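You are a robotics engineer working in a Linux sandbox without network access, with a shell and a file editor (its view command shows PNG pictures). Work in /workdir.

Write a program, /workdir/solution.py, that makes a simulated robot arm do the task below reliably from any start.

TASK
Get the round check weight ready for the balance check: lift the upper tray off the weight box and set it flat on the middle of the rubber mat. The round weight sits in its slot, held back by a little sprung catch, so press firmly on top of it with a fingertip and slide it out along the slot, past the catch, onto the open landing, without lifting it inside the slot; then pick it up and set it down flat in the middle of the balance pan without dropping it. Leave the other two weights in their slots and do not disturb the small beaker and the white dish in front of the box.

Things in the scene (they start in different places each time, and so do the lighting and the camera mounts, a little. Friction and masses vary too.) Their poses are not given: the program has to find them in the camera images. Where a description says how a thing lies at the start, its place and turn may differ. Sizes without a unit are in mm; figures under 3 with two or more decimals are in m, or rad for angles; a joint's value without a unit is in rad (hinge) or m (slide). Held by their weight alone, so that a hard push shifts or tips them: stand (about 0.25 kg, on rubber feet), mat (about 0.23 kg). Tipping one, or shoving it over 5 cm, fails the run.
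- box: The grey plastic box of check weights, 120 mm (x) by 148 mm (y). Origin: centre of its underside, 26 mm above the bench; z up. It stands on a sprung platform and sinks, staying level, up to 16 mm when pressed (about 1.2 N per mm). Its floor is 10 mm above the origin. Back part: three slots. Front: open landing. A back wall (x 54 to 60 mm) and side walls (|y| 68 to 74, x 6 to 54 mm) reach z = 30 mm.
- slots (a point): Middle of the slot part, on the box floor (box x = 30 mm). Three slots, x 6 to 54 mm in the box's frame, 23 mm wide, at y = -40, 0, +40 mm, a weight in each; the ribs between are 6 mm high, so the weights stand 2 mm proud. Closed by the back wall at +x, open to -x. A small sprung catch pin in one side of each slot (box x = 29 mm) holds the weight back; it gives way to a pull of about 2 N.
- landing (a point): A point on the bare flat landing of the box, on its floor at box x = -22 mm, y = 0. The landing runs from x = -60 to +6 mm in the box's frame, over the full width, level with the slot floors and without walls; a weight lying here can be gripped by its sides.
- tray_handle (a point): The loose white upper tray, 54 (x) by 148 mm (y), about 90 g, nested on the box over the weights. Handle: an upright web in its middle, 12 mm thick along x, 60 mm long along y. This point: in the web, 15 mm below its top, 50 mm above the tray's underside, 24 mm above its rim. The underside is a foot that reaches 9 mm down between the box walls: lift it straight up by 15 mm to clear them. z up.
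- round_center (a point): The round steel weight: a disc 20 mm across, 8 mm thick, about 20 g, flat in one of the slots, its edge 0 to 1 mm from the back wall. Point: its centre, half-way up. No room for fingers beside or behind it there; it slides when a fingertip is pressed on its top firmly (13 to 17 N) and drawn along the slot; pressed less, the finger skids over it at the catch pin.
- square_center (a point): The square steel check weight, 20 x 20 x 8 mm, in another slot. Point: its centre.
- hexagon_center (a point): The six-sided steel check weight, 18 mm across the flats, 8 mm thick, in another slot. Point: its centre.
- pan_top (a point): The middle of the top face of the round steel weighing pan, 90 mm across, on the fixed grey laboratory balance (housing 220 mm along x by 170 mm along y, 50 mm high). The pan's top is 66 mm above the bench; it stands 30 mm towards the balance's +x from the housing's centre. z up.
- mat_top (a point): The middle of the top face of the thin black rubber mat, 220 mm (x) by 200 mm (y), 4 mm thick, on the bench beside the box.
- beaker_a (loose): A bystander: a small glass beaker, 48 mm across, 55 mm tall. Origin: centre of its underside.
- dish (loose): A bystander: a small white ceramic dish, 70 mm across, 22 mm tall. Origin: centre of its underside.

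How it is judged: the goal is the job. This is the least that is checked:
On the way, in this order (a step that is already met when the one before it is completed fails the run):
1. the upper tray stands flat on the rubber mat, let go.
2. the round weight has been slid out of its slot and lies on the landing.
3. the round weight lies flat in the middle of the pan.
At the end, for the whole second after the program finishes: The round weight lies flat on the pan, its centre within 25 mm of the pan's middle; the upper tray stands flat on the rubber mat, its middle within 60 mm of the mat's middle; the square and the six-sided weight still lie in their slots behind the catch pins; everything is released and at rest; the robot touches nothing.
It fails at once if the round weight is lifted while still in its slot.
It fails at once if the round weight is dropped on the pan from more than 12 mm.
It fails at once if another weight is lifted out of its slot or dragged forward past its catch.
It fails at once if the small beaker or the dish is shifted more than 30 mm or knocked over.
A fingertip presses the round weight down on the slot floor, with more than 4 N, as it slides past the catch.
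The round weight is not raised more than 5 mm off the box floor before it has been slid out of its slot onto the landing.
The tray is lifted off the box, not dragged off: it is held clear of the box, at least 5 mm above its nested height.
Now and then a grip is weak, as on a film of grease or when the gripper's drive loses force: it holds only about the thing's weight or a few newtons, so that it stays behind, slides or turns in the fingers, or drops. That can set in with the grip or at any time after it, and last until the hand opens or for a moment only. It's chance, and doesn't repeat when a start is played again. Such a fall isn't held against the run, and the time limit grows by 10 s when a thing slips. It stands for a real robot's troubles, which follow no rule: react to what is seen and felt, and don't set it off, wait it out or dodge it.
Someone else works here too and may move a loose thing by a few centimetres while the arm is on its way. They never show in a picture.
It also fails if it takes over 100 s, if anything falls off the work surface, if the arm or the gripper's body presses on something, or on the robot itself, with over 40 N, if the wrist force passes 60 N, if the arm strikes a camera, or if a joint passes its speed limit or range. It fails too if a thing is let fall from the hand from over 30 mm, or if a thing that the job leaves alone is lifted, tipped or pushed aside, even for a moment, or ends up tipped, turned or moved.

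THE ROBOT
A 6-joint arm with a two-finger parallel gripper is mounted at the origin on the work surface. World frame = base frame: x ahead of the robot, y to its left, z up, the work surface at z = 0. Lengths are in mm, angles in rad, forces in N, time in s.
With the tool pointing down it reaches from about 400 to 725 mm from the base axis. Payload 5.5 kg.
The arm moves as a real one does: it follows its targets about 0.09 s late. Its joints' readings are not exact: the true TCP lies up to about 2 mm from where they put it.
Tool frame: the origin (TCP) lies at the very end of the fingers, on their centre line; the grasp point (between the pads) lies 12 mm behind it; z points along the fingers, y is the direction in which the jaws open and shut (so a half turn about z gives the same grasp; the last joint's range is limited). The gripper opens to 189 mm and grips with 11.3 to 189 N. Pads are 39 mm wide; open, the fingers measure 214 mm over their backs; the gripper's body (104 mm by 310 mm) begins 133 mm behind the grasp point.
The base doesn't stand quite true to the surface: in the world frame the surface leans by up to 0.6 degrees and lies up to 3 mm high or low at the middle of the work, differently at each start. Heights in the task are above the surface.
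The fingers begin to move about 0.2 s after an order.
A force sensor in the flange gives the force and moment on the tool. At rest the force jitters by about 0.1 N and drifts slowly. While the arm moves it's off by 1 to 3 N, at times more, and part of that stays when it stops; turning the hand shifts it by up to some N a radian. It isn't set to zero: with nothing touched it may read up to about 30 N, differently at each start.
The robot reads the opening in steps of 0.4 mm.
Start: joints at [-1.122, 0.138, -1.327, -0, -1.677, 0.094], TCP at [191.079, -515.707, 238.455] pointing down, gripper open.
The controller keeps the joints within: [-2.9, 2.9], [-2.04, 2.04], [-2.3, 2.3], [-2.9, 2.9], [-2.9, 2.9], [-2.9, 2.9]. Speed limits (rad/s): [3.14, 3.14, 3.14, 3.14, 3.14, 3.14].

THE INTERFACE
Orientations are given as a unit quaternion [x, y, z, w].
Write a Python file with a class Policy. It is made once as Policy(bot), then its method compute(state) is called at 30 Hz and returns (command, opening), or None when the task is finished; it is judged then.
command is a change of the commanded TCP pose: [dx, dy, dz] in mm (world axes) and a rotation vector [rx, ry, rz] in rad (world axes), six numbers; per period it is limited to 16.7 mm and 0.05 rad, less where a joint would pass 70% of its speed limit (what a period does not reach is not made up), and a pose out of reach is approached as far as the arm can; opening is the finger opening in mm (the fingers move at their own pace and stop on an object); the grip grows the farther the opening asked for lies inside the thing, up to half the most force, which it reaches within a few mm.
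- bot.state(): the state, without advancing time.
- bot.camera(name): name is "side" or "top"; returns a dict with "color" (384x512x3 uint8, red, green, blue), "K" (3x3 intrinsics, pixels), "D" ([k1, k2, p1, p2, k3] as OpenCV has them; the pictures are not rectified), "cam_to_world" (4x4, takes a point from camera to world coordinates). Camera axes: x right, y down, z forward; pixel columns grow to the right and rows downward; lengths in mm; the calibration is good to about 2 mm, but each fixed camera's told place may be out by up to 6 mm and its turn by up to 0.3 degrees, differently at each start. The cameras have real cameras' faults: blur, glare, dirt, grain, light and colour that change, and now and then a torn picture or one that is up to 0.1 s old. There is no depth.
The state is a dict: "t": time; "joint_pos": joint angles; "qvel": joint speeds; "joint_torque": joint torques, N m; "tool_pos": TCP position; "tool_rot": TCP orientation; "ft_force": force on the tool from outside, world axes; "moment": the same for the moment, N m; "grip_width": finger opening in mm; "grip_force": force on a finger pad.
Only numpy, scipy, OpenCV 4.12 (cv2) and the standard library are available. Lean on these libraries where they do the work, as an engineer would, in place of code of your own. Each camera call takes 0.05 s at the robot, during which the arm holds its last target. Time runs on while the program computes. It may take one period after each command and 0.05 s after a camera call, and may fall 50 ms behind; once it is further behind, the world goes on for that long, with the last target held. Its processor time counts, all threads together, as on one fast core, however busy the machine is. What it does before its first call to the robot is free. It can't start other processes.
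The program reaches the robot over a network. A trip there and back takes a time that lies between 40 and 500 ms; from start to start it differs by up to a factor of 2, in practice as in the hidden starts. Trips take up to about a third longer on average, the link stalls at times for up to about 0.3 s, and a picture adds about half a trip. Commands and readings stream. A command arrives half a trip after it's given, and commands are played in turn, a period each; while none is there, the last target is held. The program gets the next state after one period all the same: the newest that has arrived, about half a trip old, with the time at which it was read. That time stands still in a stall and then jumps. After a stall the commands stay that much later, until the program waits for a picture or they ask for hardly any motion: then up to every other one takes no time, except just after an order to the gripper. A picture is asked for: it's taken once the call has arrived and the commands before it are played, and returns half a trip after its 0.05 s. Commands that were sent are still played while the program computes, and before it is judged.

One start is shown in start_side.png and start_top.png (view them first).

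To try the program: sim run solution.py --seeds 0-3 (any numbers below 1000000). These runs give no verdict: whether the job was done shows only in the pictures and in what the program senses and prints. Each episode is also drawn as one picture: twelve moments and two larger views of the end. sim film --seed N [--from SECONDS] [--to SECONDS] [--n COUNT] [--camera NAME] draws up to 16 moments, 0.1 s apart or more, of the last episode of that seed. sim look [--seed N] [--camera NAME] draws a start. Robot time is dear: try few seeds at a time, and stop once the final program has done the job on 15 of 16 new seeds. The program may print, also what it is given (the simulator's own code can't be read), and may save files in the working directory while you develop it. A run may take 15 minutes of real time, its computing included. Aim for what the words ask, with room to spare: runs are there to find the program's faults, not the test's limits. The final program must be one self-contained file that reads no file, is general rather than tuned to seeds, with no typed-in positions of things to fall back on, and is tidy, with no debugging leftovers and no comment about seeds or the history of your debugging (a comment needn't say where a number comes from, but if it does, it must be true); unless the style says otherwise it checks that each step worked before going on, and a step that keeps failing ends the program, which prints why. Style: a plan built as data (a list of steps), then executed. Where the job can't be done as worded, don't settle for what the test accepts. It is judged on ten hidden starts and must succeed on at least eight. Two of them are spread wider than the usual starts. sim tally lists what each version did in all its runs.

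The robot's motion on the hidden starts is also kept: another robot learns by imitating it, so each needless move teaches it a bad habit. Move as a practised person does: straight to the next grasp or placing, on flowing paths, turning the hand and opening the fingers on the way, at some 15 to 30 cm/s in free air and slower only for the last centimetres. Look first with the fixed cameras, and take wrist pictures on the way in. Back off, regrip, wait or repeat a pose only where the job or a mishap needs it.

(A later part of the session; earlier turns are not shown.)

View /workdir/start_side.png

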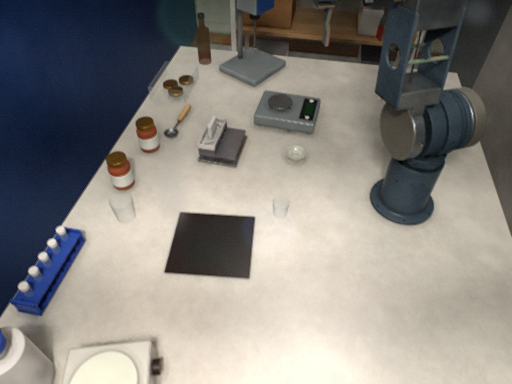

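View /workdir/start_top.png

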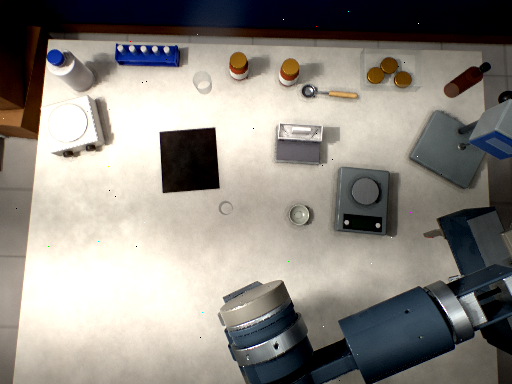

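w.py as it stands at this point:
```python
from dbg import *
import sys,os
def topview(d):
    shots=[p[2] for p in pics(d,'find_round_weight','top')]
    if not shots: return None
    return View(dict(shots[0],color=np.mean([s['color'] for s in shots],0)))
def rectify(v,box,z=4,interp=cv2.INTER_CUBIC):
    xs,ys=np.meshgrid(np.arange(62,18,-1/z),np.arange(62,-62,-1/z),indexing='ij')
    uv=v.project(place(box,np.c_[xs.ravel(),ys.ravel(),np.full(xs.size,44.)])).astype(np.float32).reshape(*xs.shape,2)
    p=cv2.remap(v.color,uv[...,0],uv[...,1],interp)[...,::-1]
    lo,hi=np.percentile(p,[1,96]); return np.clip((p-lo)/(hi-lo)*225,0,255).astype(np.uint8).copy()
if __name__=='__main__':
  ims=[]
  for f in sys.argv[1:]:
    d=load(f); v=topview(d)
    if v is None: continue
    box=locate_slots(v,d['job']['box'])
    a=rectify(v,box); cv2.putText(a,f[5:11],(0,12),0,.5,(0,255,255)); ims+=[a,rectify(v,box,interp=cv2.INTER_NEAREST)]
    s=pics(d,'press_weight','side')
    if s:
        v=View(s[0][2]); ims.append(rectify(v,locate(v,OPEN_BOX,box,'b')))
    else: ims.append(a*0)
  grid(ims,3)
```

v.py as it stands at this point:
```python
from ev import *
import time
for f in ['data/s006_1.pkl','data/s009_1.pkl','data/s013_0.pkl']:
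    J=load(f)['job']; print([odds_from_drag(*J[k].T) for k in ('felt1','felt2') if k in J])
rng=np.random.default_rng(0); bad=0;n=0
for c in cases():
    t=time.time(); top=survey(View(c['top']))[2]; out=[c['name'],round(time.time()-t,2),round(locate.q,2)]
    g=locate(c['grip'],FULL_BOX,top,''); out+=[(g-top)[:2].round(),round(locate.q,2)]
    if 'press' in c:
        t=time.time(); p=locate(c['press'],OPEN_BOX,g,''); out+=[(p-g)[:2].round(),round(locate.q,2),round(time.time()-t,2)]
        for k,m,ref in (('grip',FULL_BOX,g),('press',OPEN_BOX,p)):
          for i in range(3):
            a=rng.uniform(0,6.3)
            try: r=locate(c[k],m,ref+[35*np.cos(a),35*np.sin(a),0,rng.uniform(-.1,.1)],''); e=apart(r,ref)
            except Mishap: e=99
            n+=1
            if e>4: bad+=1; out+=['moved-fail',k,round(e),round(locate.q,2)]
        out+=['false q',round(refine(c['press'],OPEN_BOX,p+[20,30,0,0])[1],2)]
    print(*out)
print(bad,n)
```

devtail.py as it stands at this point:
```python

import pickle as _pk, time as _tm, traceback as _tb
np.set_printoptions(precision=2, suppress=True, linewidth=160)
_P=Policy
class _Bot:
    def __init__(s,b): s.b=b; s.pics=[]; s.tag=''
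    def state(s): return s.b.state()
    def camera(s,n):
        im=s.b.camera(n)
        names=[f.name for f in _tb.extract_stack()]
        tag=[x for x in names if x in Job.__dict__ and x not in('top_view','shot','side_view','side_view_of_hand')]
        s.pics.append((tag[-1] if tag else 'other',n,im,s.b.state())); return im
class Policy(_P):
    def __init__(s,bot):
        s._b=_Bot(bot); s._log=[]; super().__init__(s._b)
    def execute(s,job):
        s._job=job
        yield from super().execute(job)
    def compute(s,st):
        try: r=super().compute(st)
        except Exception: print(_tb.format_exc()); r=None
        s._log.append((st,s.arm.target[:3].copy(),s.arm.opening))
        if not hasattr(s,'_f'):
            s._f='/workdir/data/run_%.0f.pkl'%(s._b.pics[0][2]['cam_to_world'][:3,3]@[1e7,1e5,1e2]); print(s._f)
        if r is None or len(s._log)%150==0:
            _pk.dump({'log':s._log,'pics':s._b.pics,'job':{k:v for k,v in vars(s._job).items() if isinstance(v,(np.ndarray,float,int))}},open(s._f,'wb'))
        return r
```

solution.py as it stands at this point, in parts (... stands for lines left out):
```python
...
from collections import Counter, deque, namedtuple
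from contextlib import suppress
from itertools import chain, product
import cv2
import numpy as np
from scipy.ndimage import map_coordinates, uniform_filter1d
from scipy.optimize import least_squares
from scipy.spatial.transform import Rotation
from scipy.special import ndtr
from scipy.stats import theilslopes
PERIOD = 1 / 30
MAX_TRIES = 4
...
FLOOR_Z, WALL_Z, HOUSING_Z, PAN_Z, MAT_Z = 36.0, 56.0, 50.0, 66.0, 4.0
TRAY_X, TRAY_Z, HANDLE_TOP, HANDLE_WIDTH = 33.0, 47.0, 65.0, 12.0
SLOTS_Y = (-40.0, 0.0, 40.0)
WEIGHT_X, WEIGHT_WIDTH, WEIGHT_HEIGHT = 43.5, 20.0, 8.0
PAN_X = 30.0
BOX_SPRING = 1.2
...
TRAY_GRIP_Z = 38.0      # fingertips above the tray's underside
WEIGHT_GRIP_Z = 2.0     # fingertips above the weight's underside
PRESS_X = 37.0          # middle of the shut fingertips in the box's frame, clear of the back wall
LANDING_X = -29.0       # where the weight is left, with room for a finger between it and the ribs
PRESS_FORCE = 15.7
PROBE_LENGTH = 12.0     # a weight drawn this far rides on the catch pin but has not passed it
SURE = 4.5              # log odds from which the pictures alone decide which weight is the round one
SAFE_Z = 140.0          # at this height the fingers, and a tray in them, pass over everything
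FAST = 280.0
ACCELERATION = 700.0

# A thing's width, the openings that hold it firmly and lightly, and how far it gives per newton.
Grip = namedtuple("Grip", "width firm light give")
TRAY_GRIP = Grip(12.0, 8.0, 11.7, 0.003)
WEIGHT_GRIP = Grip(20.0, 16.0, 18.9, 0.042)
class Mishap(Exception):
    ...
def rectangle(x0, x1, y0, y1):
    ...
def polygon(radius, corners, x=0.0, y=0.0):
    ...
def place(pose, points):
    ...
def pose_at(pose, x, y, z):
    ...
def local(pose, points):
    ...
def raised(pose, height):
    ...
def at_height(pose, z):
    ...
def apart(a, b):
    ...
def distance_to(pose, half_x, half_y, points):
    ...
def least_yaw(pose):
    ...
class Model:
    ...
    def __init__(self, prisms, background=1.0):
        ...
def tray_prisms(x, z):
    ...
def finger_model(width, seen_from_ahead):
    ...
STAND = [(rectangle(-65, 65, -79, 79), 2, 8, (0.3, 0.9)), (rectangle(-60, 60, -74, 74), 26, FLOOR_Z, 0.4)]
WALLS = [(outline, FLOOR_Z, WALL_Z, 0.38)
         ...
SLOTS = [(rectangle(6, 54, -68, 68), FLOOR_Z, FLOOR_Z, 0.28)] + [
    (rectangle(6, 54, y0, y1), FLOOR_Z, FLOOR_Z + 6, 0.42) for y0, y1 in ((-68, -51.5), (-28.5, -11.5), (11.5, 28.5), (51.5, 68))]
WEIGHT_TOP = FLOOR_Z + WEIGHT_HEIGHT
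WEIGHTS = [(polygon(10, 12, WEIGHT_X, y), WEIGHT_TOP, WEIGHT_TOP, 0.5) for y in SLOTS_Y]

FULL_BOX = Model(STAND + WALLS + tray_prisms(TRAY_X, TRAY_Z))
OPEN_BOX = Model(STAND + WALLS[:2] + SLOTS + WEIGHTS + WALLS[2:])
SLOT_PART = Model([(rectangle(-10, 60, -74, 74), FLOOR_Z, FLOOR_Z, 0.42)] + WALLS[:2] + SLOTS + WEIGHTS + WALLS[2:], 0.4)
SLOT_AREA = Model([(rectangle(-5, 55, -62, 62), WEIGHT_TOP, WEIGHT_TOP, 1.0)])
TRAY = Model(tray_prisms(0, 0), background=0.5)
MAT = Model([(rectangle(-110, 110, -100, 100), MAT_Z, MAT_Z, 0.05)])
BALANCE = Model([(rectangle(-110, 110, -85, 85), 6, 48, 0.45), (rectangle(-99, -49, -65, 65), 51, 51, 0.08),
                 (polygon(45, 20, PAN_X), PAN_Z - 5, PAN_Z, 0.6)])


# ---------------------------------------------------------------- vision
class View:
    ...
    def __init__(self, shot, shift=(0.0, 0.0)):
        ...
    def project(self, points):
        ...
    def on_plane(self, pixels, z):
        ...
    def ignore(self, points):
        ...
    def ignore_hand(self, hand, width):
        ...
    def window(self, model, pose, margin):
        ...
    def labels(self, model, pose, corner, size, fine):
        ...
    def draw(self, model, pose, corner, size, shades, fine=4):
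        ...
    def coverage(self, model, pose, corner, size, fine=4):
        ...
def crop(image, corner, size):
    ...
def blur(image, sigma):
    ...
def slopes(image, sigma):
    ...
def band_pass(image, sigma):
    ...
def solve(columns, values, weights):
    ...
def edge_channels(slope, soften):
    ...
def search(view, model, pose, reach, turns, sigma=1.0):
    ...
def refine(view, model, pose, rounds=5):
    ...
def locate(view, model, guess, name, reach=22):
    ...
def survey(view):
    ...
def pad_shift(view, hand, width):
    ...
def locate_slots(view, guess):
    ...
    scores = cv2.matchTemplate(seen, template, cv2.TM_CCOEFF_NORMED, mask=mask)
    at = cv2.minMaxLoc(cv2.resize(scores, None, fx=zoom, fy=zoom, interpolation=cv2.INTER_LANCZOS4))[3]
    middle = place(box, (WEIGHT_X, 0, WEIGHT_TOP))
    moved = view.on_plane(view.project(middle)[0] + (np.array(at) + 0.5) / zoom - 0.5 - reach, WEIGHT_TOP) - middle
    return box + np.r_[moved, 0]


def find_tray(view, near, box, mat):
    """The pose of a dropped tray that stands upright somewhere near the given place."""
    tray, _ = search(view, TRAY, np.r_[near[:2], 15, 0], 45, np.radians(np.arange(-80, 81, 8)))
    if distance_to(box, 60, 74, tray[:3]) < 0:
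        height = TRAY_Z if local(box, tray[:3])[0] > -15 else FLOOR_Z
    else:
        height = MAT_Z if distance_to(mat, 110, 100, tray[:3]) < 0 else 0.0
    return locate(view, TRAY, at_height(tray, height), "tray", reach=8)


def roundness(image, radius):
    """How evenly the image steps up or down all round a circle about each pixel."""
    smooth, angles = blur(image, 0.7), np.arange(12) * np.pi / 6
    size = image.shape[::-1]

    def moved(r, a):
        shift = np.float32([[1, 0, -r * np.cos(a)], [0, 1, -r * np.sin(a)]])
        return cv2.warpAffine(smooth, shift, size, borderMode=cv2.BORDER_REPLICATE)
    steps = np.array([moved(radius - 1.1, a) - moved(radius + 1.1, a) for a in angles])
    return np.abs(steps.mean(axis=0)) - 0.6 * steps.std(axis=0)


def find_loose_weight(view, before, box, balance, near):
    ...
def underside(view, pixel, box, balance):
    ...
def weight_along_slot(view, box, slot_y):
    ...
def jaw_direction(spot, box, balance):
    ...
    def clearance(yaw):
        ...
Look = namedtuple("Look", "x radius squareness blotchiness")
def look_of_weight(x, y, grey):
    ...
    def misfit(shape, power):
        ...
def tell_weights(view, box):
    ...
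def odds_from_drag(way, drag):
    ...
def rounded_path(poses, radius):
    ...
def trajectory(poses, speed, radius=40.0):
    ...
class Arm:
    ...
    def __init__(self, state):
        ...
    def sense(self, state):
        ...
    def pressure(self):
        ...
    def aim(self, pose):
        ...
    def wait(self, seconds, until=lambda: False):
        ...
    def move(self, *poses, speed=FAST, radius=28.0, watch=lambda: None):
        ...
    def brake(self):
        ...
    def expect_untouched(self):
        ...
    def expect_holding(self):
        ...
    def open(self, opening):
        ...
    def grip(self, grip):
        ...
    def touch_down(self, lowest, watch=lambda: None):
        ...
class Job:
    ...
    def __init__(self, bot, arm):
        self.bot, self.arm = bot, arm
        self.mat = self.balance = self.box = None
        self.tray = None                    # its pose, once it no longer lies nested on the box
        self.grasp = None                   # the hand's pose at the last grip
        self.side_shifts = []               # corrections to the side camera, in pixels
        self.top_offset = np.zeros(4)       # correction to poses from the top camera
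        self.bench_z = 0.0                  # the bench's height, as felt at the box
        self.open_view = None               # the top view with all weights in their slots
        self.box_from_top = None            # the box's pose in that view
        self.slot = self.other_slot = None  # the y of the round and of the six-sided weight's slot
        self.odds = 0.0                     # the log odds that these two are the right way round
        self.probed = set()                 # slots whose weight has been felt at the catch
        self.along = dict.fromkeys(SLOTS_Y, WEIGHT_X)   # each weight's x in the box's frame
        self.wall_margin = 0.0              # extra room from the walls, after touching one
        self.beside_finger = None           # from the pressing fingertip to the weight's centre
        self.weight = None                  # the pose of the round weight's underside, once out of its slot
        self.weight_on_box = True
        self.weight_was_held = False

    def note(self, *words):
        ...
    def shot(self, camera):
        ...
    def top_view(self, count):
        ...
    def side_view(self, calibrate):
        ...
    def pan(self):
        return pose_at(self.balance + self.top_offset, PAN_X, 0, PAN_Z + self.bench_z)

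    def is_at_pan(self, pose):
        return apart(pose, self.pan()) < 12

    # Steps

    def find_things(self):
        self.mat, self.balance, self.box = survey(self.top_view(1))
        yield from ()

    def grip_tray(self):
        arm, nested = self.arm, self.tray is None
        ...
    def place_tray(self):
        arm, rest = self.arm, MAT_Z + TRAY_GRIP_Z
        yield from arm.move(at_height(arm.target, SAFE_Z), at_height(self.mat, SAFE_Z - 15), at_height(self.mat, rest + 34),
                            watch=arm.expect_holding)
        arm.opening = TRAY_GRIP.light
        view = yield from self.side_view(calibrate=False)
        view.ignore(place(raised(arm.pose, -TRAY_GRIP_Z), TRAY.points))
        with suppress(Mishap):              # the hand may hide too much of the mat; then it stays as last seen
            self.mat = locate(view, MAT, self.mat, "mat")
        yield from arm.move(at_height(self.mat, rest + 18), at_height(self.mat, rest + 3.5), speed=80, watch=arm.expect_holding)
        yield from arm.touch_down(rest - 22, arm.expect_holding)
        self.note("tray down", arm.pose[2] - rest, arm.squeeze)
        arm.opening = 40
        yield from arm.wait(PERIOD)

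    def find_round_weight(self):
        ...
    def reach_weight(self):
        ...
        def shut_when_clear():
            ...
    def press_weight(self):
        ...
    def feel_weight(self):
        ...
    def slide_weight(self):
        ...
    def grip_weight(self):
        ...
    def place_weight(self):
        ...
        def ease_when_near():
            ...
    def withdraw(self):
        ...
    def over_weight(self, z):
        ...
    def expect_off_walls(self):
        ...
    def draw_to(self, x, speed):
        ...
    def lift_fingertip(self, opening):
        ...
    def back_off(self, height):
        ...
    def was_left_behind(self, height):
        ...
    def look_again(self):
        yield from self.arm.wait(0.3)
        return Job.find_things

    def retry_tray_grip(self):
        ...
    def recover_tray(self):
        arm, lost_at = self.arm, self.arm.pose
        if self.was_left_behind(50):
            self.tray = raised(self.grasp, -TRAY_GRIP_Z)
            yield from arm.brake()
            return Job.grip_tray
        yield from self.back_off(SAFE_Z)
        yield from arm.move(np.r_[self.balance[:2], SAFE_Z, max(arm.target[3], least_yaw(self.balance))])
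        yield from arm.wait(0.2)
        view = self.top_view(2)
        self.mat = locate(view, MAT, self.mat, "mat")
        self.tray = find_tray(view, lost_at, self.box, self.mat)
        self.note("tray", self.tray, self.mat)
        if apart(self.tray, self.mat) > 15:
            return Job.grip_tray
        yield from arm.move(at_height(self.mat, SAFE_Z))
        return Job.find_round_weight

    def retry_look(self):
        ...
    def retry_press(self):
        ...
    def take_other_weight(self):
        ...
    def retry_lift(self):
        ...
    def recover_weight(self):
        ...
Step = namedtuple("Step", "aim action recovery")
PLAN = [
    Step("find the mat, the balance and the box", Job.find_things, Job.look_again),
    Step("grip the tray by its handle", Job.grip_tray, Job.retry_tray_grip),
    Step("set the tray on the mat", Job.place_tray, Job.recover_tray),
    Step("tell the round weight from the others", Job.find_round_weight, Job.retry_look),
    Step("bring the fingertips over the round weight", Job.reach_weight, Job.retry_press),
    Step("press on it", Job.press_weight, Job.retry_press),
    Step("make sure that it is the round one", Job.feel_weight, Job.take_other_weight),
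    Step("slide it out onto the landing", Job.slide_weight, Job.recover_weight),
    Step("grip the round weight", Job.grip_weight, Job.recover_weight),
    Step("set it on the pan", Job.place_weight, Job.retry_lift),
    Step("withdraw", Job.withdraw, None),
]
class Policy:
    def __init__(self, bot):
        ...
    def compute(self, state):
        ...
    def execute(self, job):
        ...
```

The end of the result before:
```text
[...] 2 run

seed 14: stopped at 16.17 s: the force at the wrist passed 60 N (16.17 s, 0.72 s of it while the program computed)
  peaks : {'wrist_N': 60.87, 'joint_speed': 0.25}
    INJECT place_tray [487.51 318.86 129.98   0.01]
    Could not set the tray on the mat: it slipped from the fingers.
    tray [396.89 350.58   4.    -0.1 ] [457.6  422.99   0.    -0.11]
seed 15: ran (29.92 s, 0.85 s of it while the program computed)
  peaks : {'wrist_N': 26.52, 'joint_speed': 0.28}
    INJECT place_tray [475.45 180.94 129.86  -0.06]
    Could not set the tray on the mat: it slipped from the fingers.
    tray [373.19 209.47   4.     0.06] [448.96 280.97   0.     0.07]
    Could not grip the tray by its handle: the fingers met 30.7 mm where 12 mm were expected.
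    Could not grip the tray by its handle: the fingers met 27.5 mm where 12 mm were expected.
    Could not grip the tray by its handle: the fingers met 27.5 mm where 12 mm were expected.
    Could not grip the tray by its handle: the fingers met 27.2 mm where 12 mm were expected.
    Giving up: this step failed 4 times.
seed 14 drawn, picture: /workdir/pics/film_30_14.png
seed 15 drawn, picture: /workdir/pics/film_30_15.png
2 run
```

```bash
cd /workdir; cat > v.py <<'E'
from w import *
ims=[];i2=[]
for f in ['data/s008_1.pkl','data/s012_2.pkl','data/s014_0.pkl','data/s015_0.pkl']:
    d=load(f); J=d['job']; v=View(pics(d,'recover_tray','top')[0][2]); c=(J['box'][:3]+J['mat'][:3])/2
    ims.append(overlay(v,TRAY,J['tray'],4,64) if 'tray' in J else zoom(v,c,4,64)[0])
    P=pics(d,'grip_tray','side'); i2.append(zoom(View(P[-1][2]),hp(P[-1][3])[:3]-[0,0,50],4,64)[0])
grid(ims+i2,4)
E
python3 v.py; sim film --seed 14 --from 6.5 --to 9 --n 8
```

View /workdir/pics/a.png

```text
picture: /workdir/pics/part_0_14.png
Traceback (most recent call last):
  File "/workdir/v.py", line 4, in <module>
    d=load(f); J=d['job']; v=View(pics(d,'recover_tray','top')[0][2]); c=(J['box'][:3]+J['mat'][:3])/2
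                                  ~~~~~~~~~~~~~~~~~~~~~~~~~~~~^^^
IndexError: list index out of range
```

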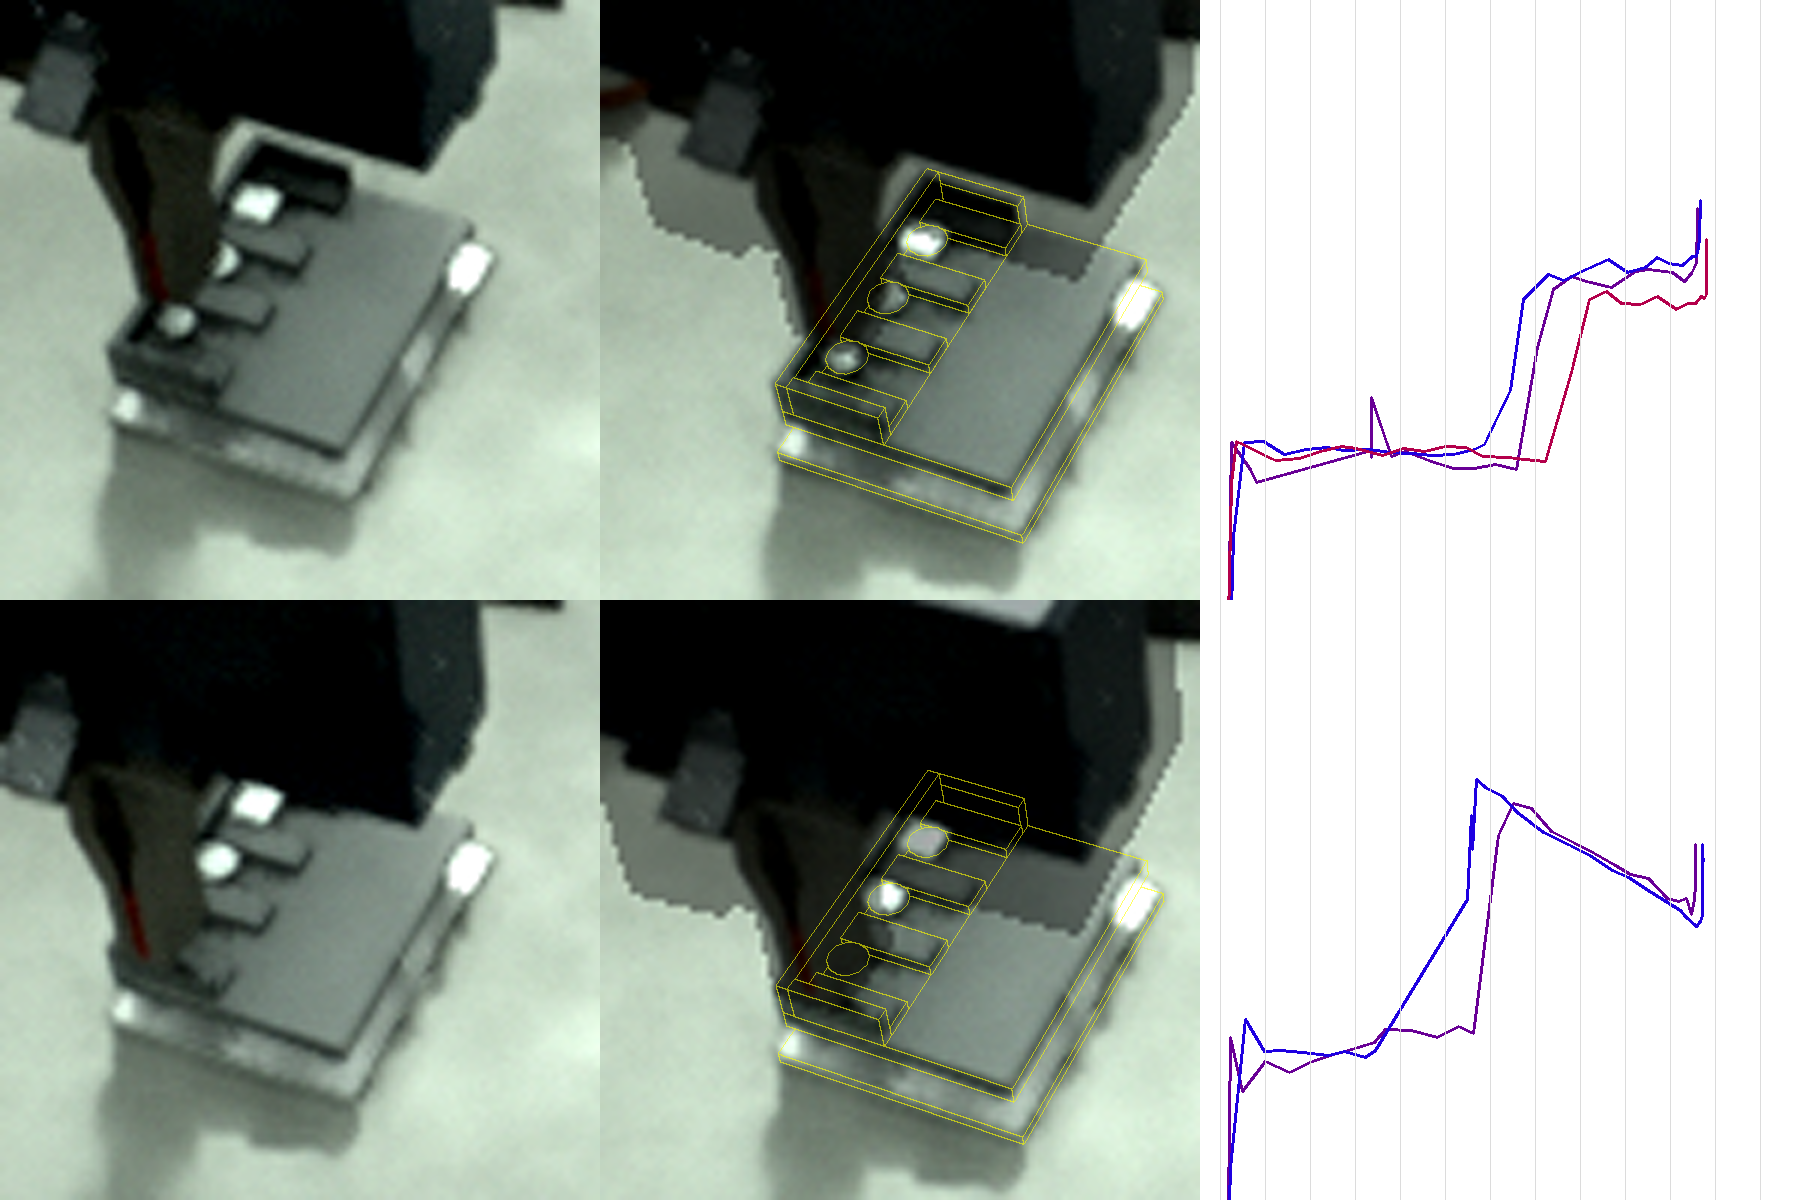

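```bash
cd /workdir; sed -i 's/len(s._log)%150==0/len(s._log)%60==0/' devtail.py; cat > v.py <<'E'
from w import *
ims=[];i2=[]
for f in ['data/s008_1.pkl','data/s012_2.pkl','data/s015_0.pkl']:
    d=load(f); J=d['job']; v=View(pics(d,'recover_tray','top')[0][2]); c=(J['box'][:3]+J['mat'][:3])/2
    ims.append(overlay(v,TRAY,J['tray'],5,64) if 'tray' in J else zoom(v,c,5,64)[0])
    P=pics(d,'grip_tray','side'); i2.append(zoom(View(P[-1][2]),hp(P[-1][3])[:3]-[0,0,50],5,64)[0])
grid(ims+i2,3)
E
python3 v.py
```

View /workdir/pics/a.png

View /workdir/pics/film_30_14.png

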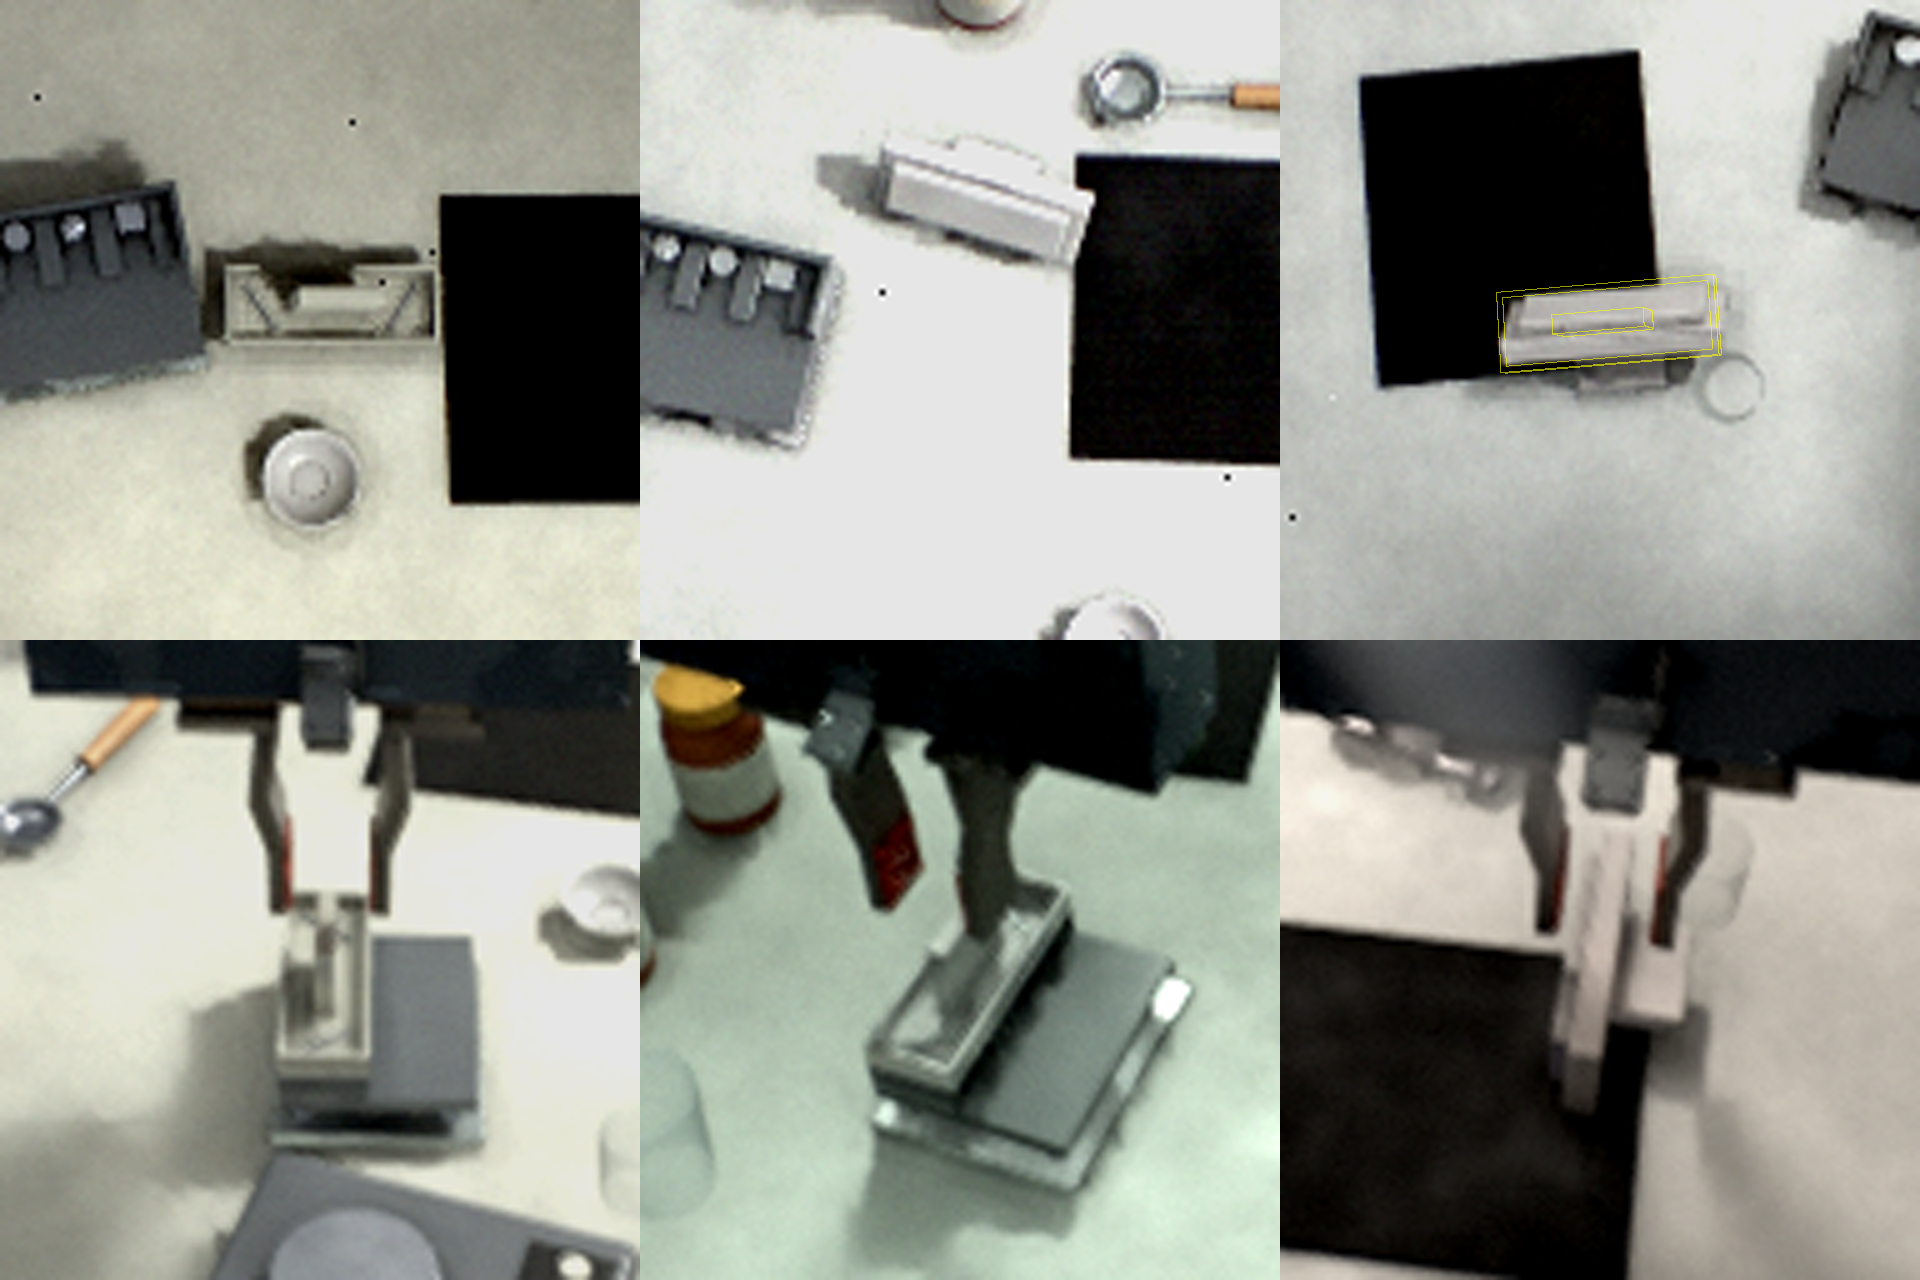

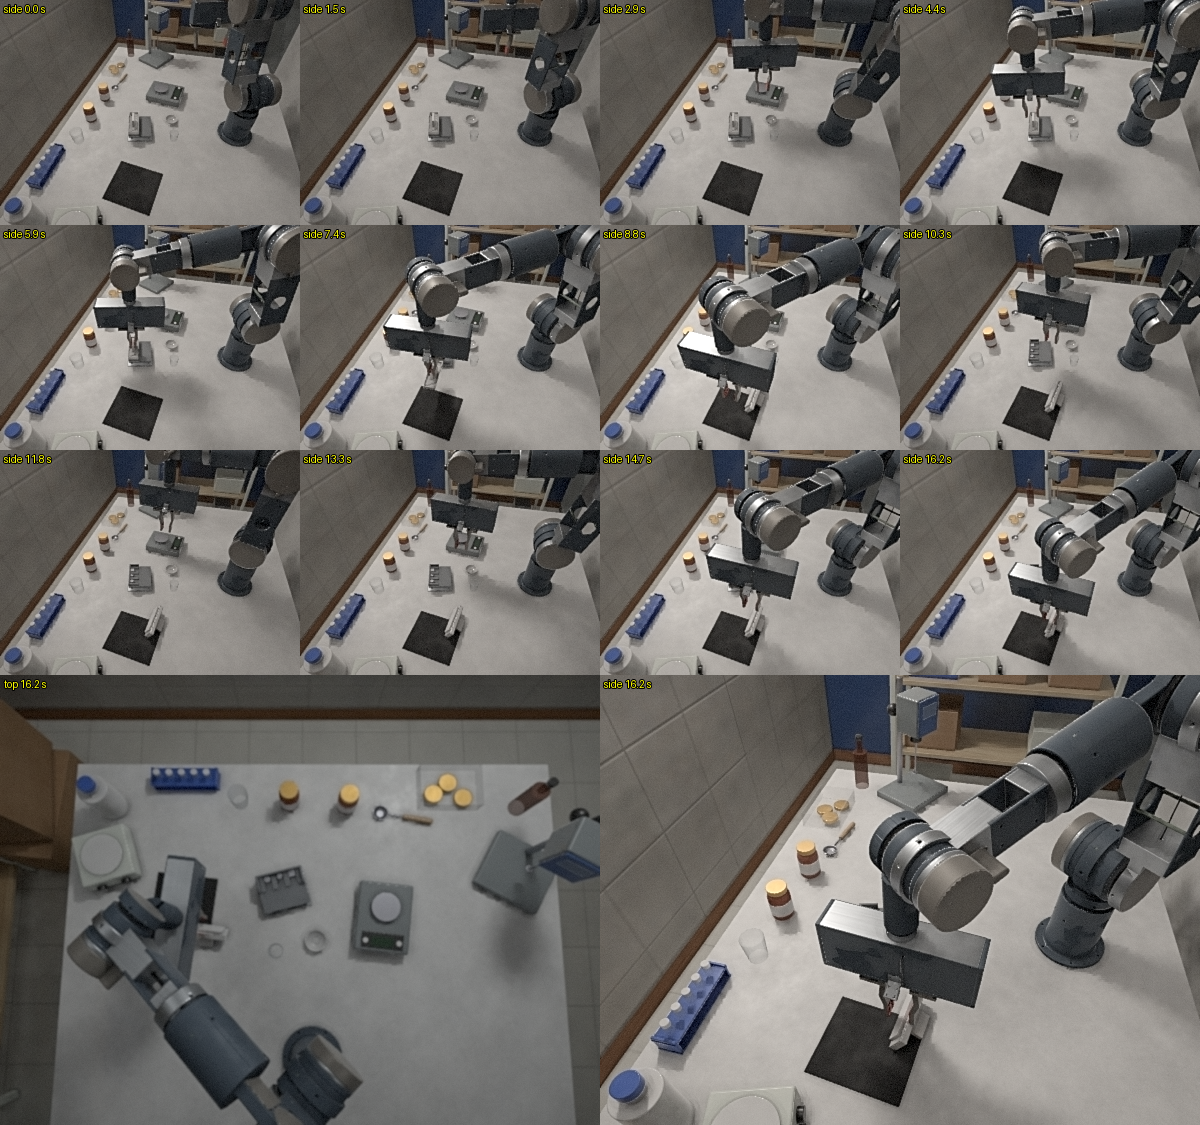

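```bash
cd /workdir; python3 - <<'E'
s=open('solution.py').read()
def rep(a,b):
    global s
    assert a in s,a
    s=s.replace(a,b)
def between(a,b,new):
    global s
    i=s.index(a); j=s.index(b,i); s=s[:i]+new+s[j:]
rep("TRAY = Model(tray_prisms(0, 0), background=0.5)","""TRAY = Model(tray_prisms(0, 0), background=(0.4, 1.0))
TIPPED_TRAY = Model([(rectangle(-26, -17, -66, 66), 4, 50, 1.0), (rectangle(0, 39, -30, 30), 21, 33, 0.9),
                     (rectangle(-17, 0, -74, 74), 0, 54, 1.1)], background=(0.4, 1.0))""")
between("def find_tray","def roundness",'''def find_tray(view, before, near, box, mat):
    """The pose of a tray that has been dropped near the given place since the earlier view."""
    change = band_pass(np.log(view.grey + 15) - np.log(before.grey + 15), 0.7)
    activity = np.sqrt(blur(change ** 2, 2.5))
    view.clear *= np.clip(activity / (0.005 + 1.5 * np.median(activity)) - 1, 0, 1)
    if distance_to(box, 60, 74, near[:3]) > 20:
        view.ignore(place(box, FULL_BOX.points))
    start, turns = np.r_[near[:2], 0, near[3]], np.radians(np.arange(-48, 49, 8))
    fits = []
    for model, flip in ((TRAY, 0), (TIPPED_TRAY, 0), (TIPPED_TRAY, np.pi)):
        pose, score = search(view, model, start + [0, 0, 0, flip], 40, turns)
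        fits.append((pose, score, refine(view, model, pose)[1]))
    print(fits)
    tray = fits[0][0]
    if distance_to(box, 60, 74, tray[:3]) < 0:
        height = TRAY_Z if local(box, tray[:3])[0] > -15 else FLOOR_Z
    else:
        height = MAT_Z if distance_to(mat, 110, 100, tray[:3]) < 0 else 0.0
    return locate(view, TRAY, at_height(tray, height), "tray", reach=8)


''')
rep('''        self.mat, self.balance, self.box = survey(self.top_view(1))
''','''        self.start_view = self.top_view(1)
        self.mat, self.balance, self.box = survey(self.start_view)
''')
rep("        self.open_view = None ","        self.start_view = None              # the top view before anything was touched\n        self.open_view = None ")
rep("find_tray(view, lost_at,","find_tray(view, self.start_view, lost_at,")
between("        arm, rest = self.arm, MAT_Z + TRAY_GRIP_Z\n","        arm.opening = TRAY_GRIP.light",'''        """The tray travels low and lengthwise, so that it is likely to stay upright should it slip."""
        arm, rest = self.arm, MAT_Z + TRAY_GRIP_Z
        way, length = self.mat - arm.target, apart(self.mat, arm.target)
        yaw = np.clip(np.arctan(-way[0] / way[1]), -0.5, 0.5) if length > 200 else arm.target[3]
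        yaw = max(yaw, least_yaw(self.mat))
        clear = max(arm.target[2] + 42, CARRY_Z)

        def over(pose, z):
            return np.r_[pose[:2], z, yaw]

        turned = over(arm.target + way * min(130 / length, 0.5), clear - 6)
        yield from arm.move(at_height(arm.target, clear), turned, over(self.mat, CARRY_Z), over(self.mat, rest + 32),
                            speed=230, radius=18, watch=arm.expect_holding)
''')
rep("arm.move(at_height(self.mat, rest + 18), at_height(self.mat, rest + 3.5),","arm.move(over(self.mat, rest + 18), over(self.mat, rest + 3.5),")
rep("SAFE_Z = 140.0 ","CARRY_Z = 106.0         # at this height a tray in the fingers passes over the beaker\nSAFE_Z = 135.0 ")
rep("at this height the fingers, and a tray in them, pass over everything","at this height the fingers pass over everything")
open('solution.py','w').write(s)
E
cat > v.py <<'E'
from w import *
for f in ['data/s008_1.pkl','data/s012_2.pkl','data/s015_0.pkl']:
    d=load(f); J=d['job']; v=View(pics(d,'recover_tray','top')[0][2]); v0=View(pics(d,'find_things','top')[0][2])
    i=[k for k,l in enumerate(d['log']) if l[0]['t']>6 and l[0]['grip_force']==0 and l[2]==8 and l[0]['tool_pos'][2]>110][0]; near=hp(d['log'][i+1][0]); print(near)
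    try: print(find_tray(v,v0,near,J['box'],J['mat']))
    except Mishap as e: print(e)
E
python3 v.py
```

```text
[ 496.95 -152.88  137.09    0.13]
[(array([ 487.13, -184.23,    0.  ,   -0.01]), 0.3905479609966278, np.float64(0.28146323576606247)), (array([ 493.67, -163.34,    0.  ,   -0.01]), 0.39202502369880676, np.float64(0.43948381411487525)), (array([ 525.55, -166.76,    0.  ,    3.13]), 0.3906574845314026, np.float64(0.33489840889454936))]
the tray is not to be seen (match 0.28)
[618.7   -0.58 138.04  -0.14]
[(array([679.05,  -0.09,   0.  ,  -0.28]), 0.36762574315071106, np.float64(0.41185846307789775)), (array([686.37, -10.43,   0.  ,  -0.42]), 0.3478142023086548, np.float64(0.5809541847801922)), (array([657.92, -14.11,   0.  ,   2.86]), 0.30112224817276, np.float64(0.49451428312879053))]
[680.37   0.17   0.    -0.31]
[464.33 208.02 128.18  -0.02]
[(array([355.  , 215.54,   0.  ,  -0.02]), 0.4299057722091675, np.float64(0.29591424890392937)), (array([364.86, 205.24,   0.  ,   0.12]), 0.3852440416812897, np.float64(0.4675344201084236)), (array([374.5 , 188.07,   0.  ,   3.26]), 0.3797735273838043, np.float64(0.47395189125056414))]
[353.87 222.16   4.    -0.  ]
```

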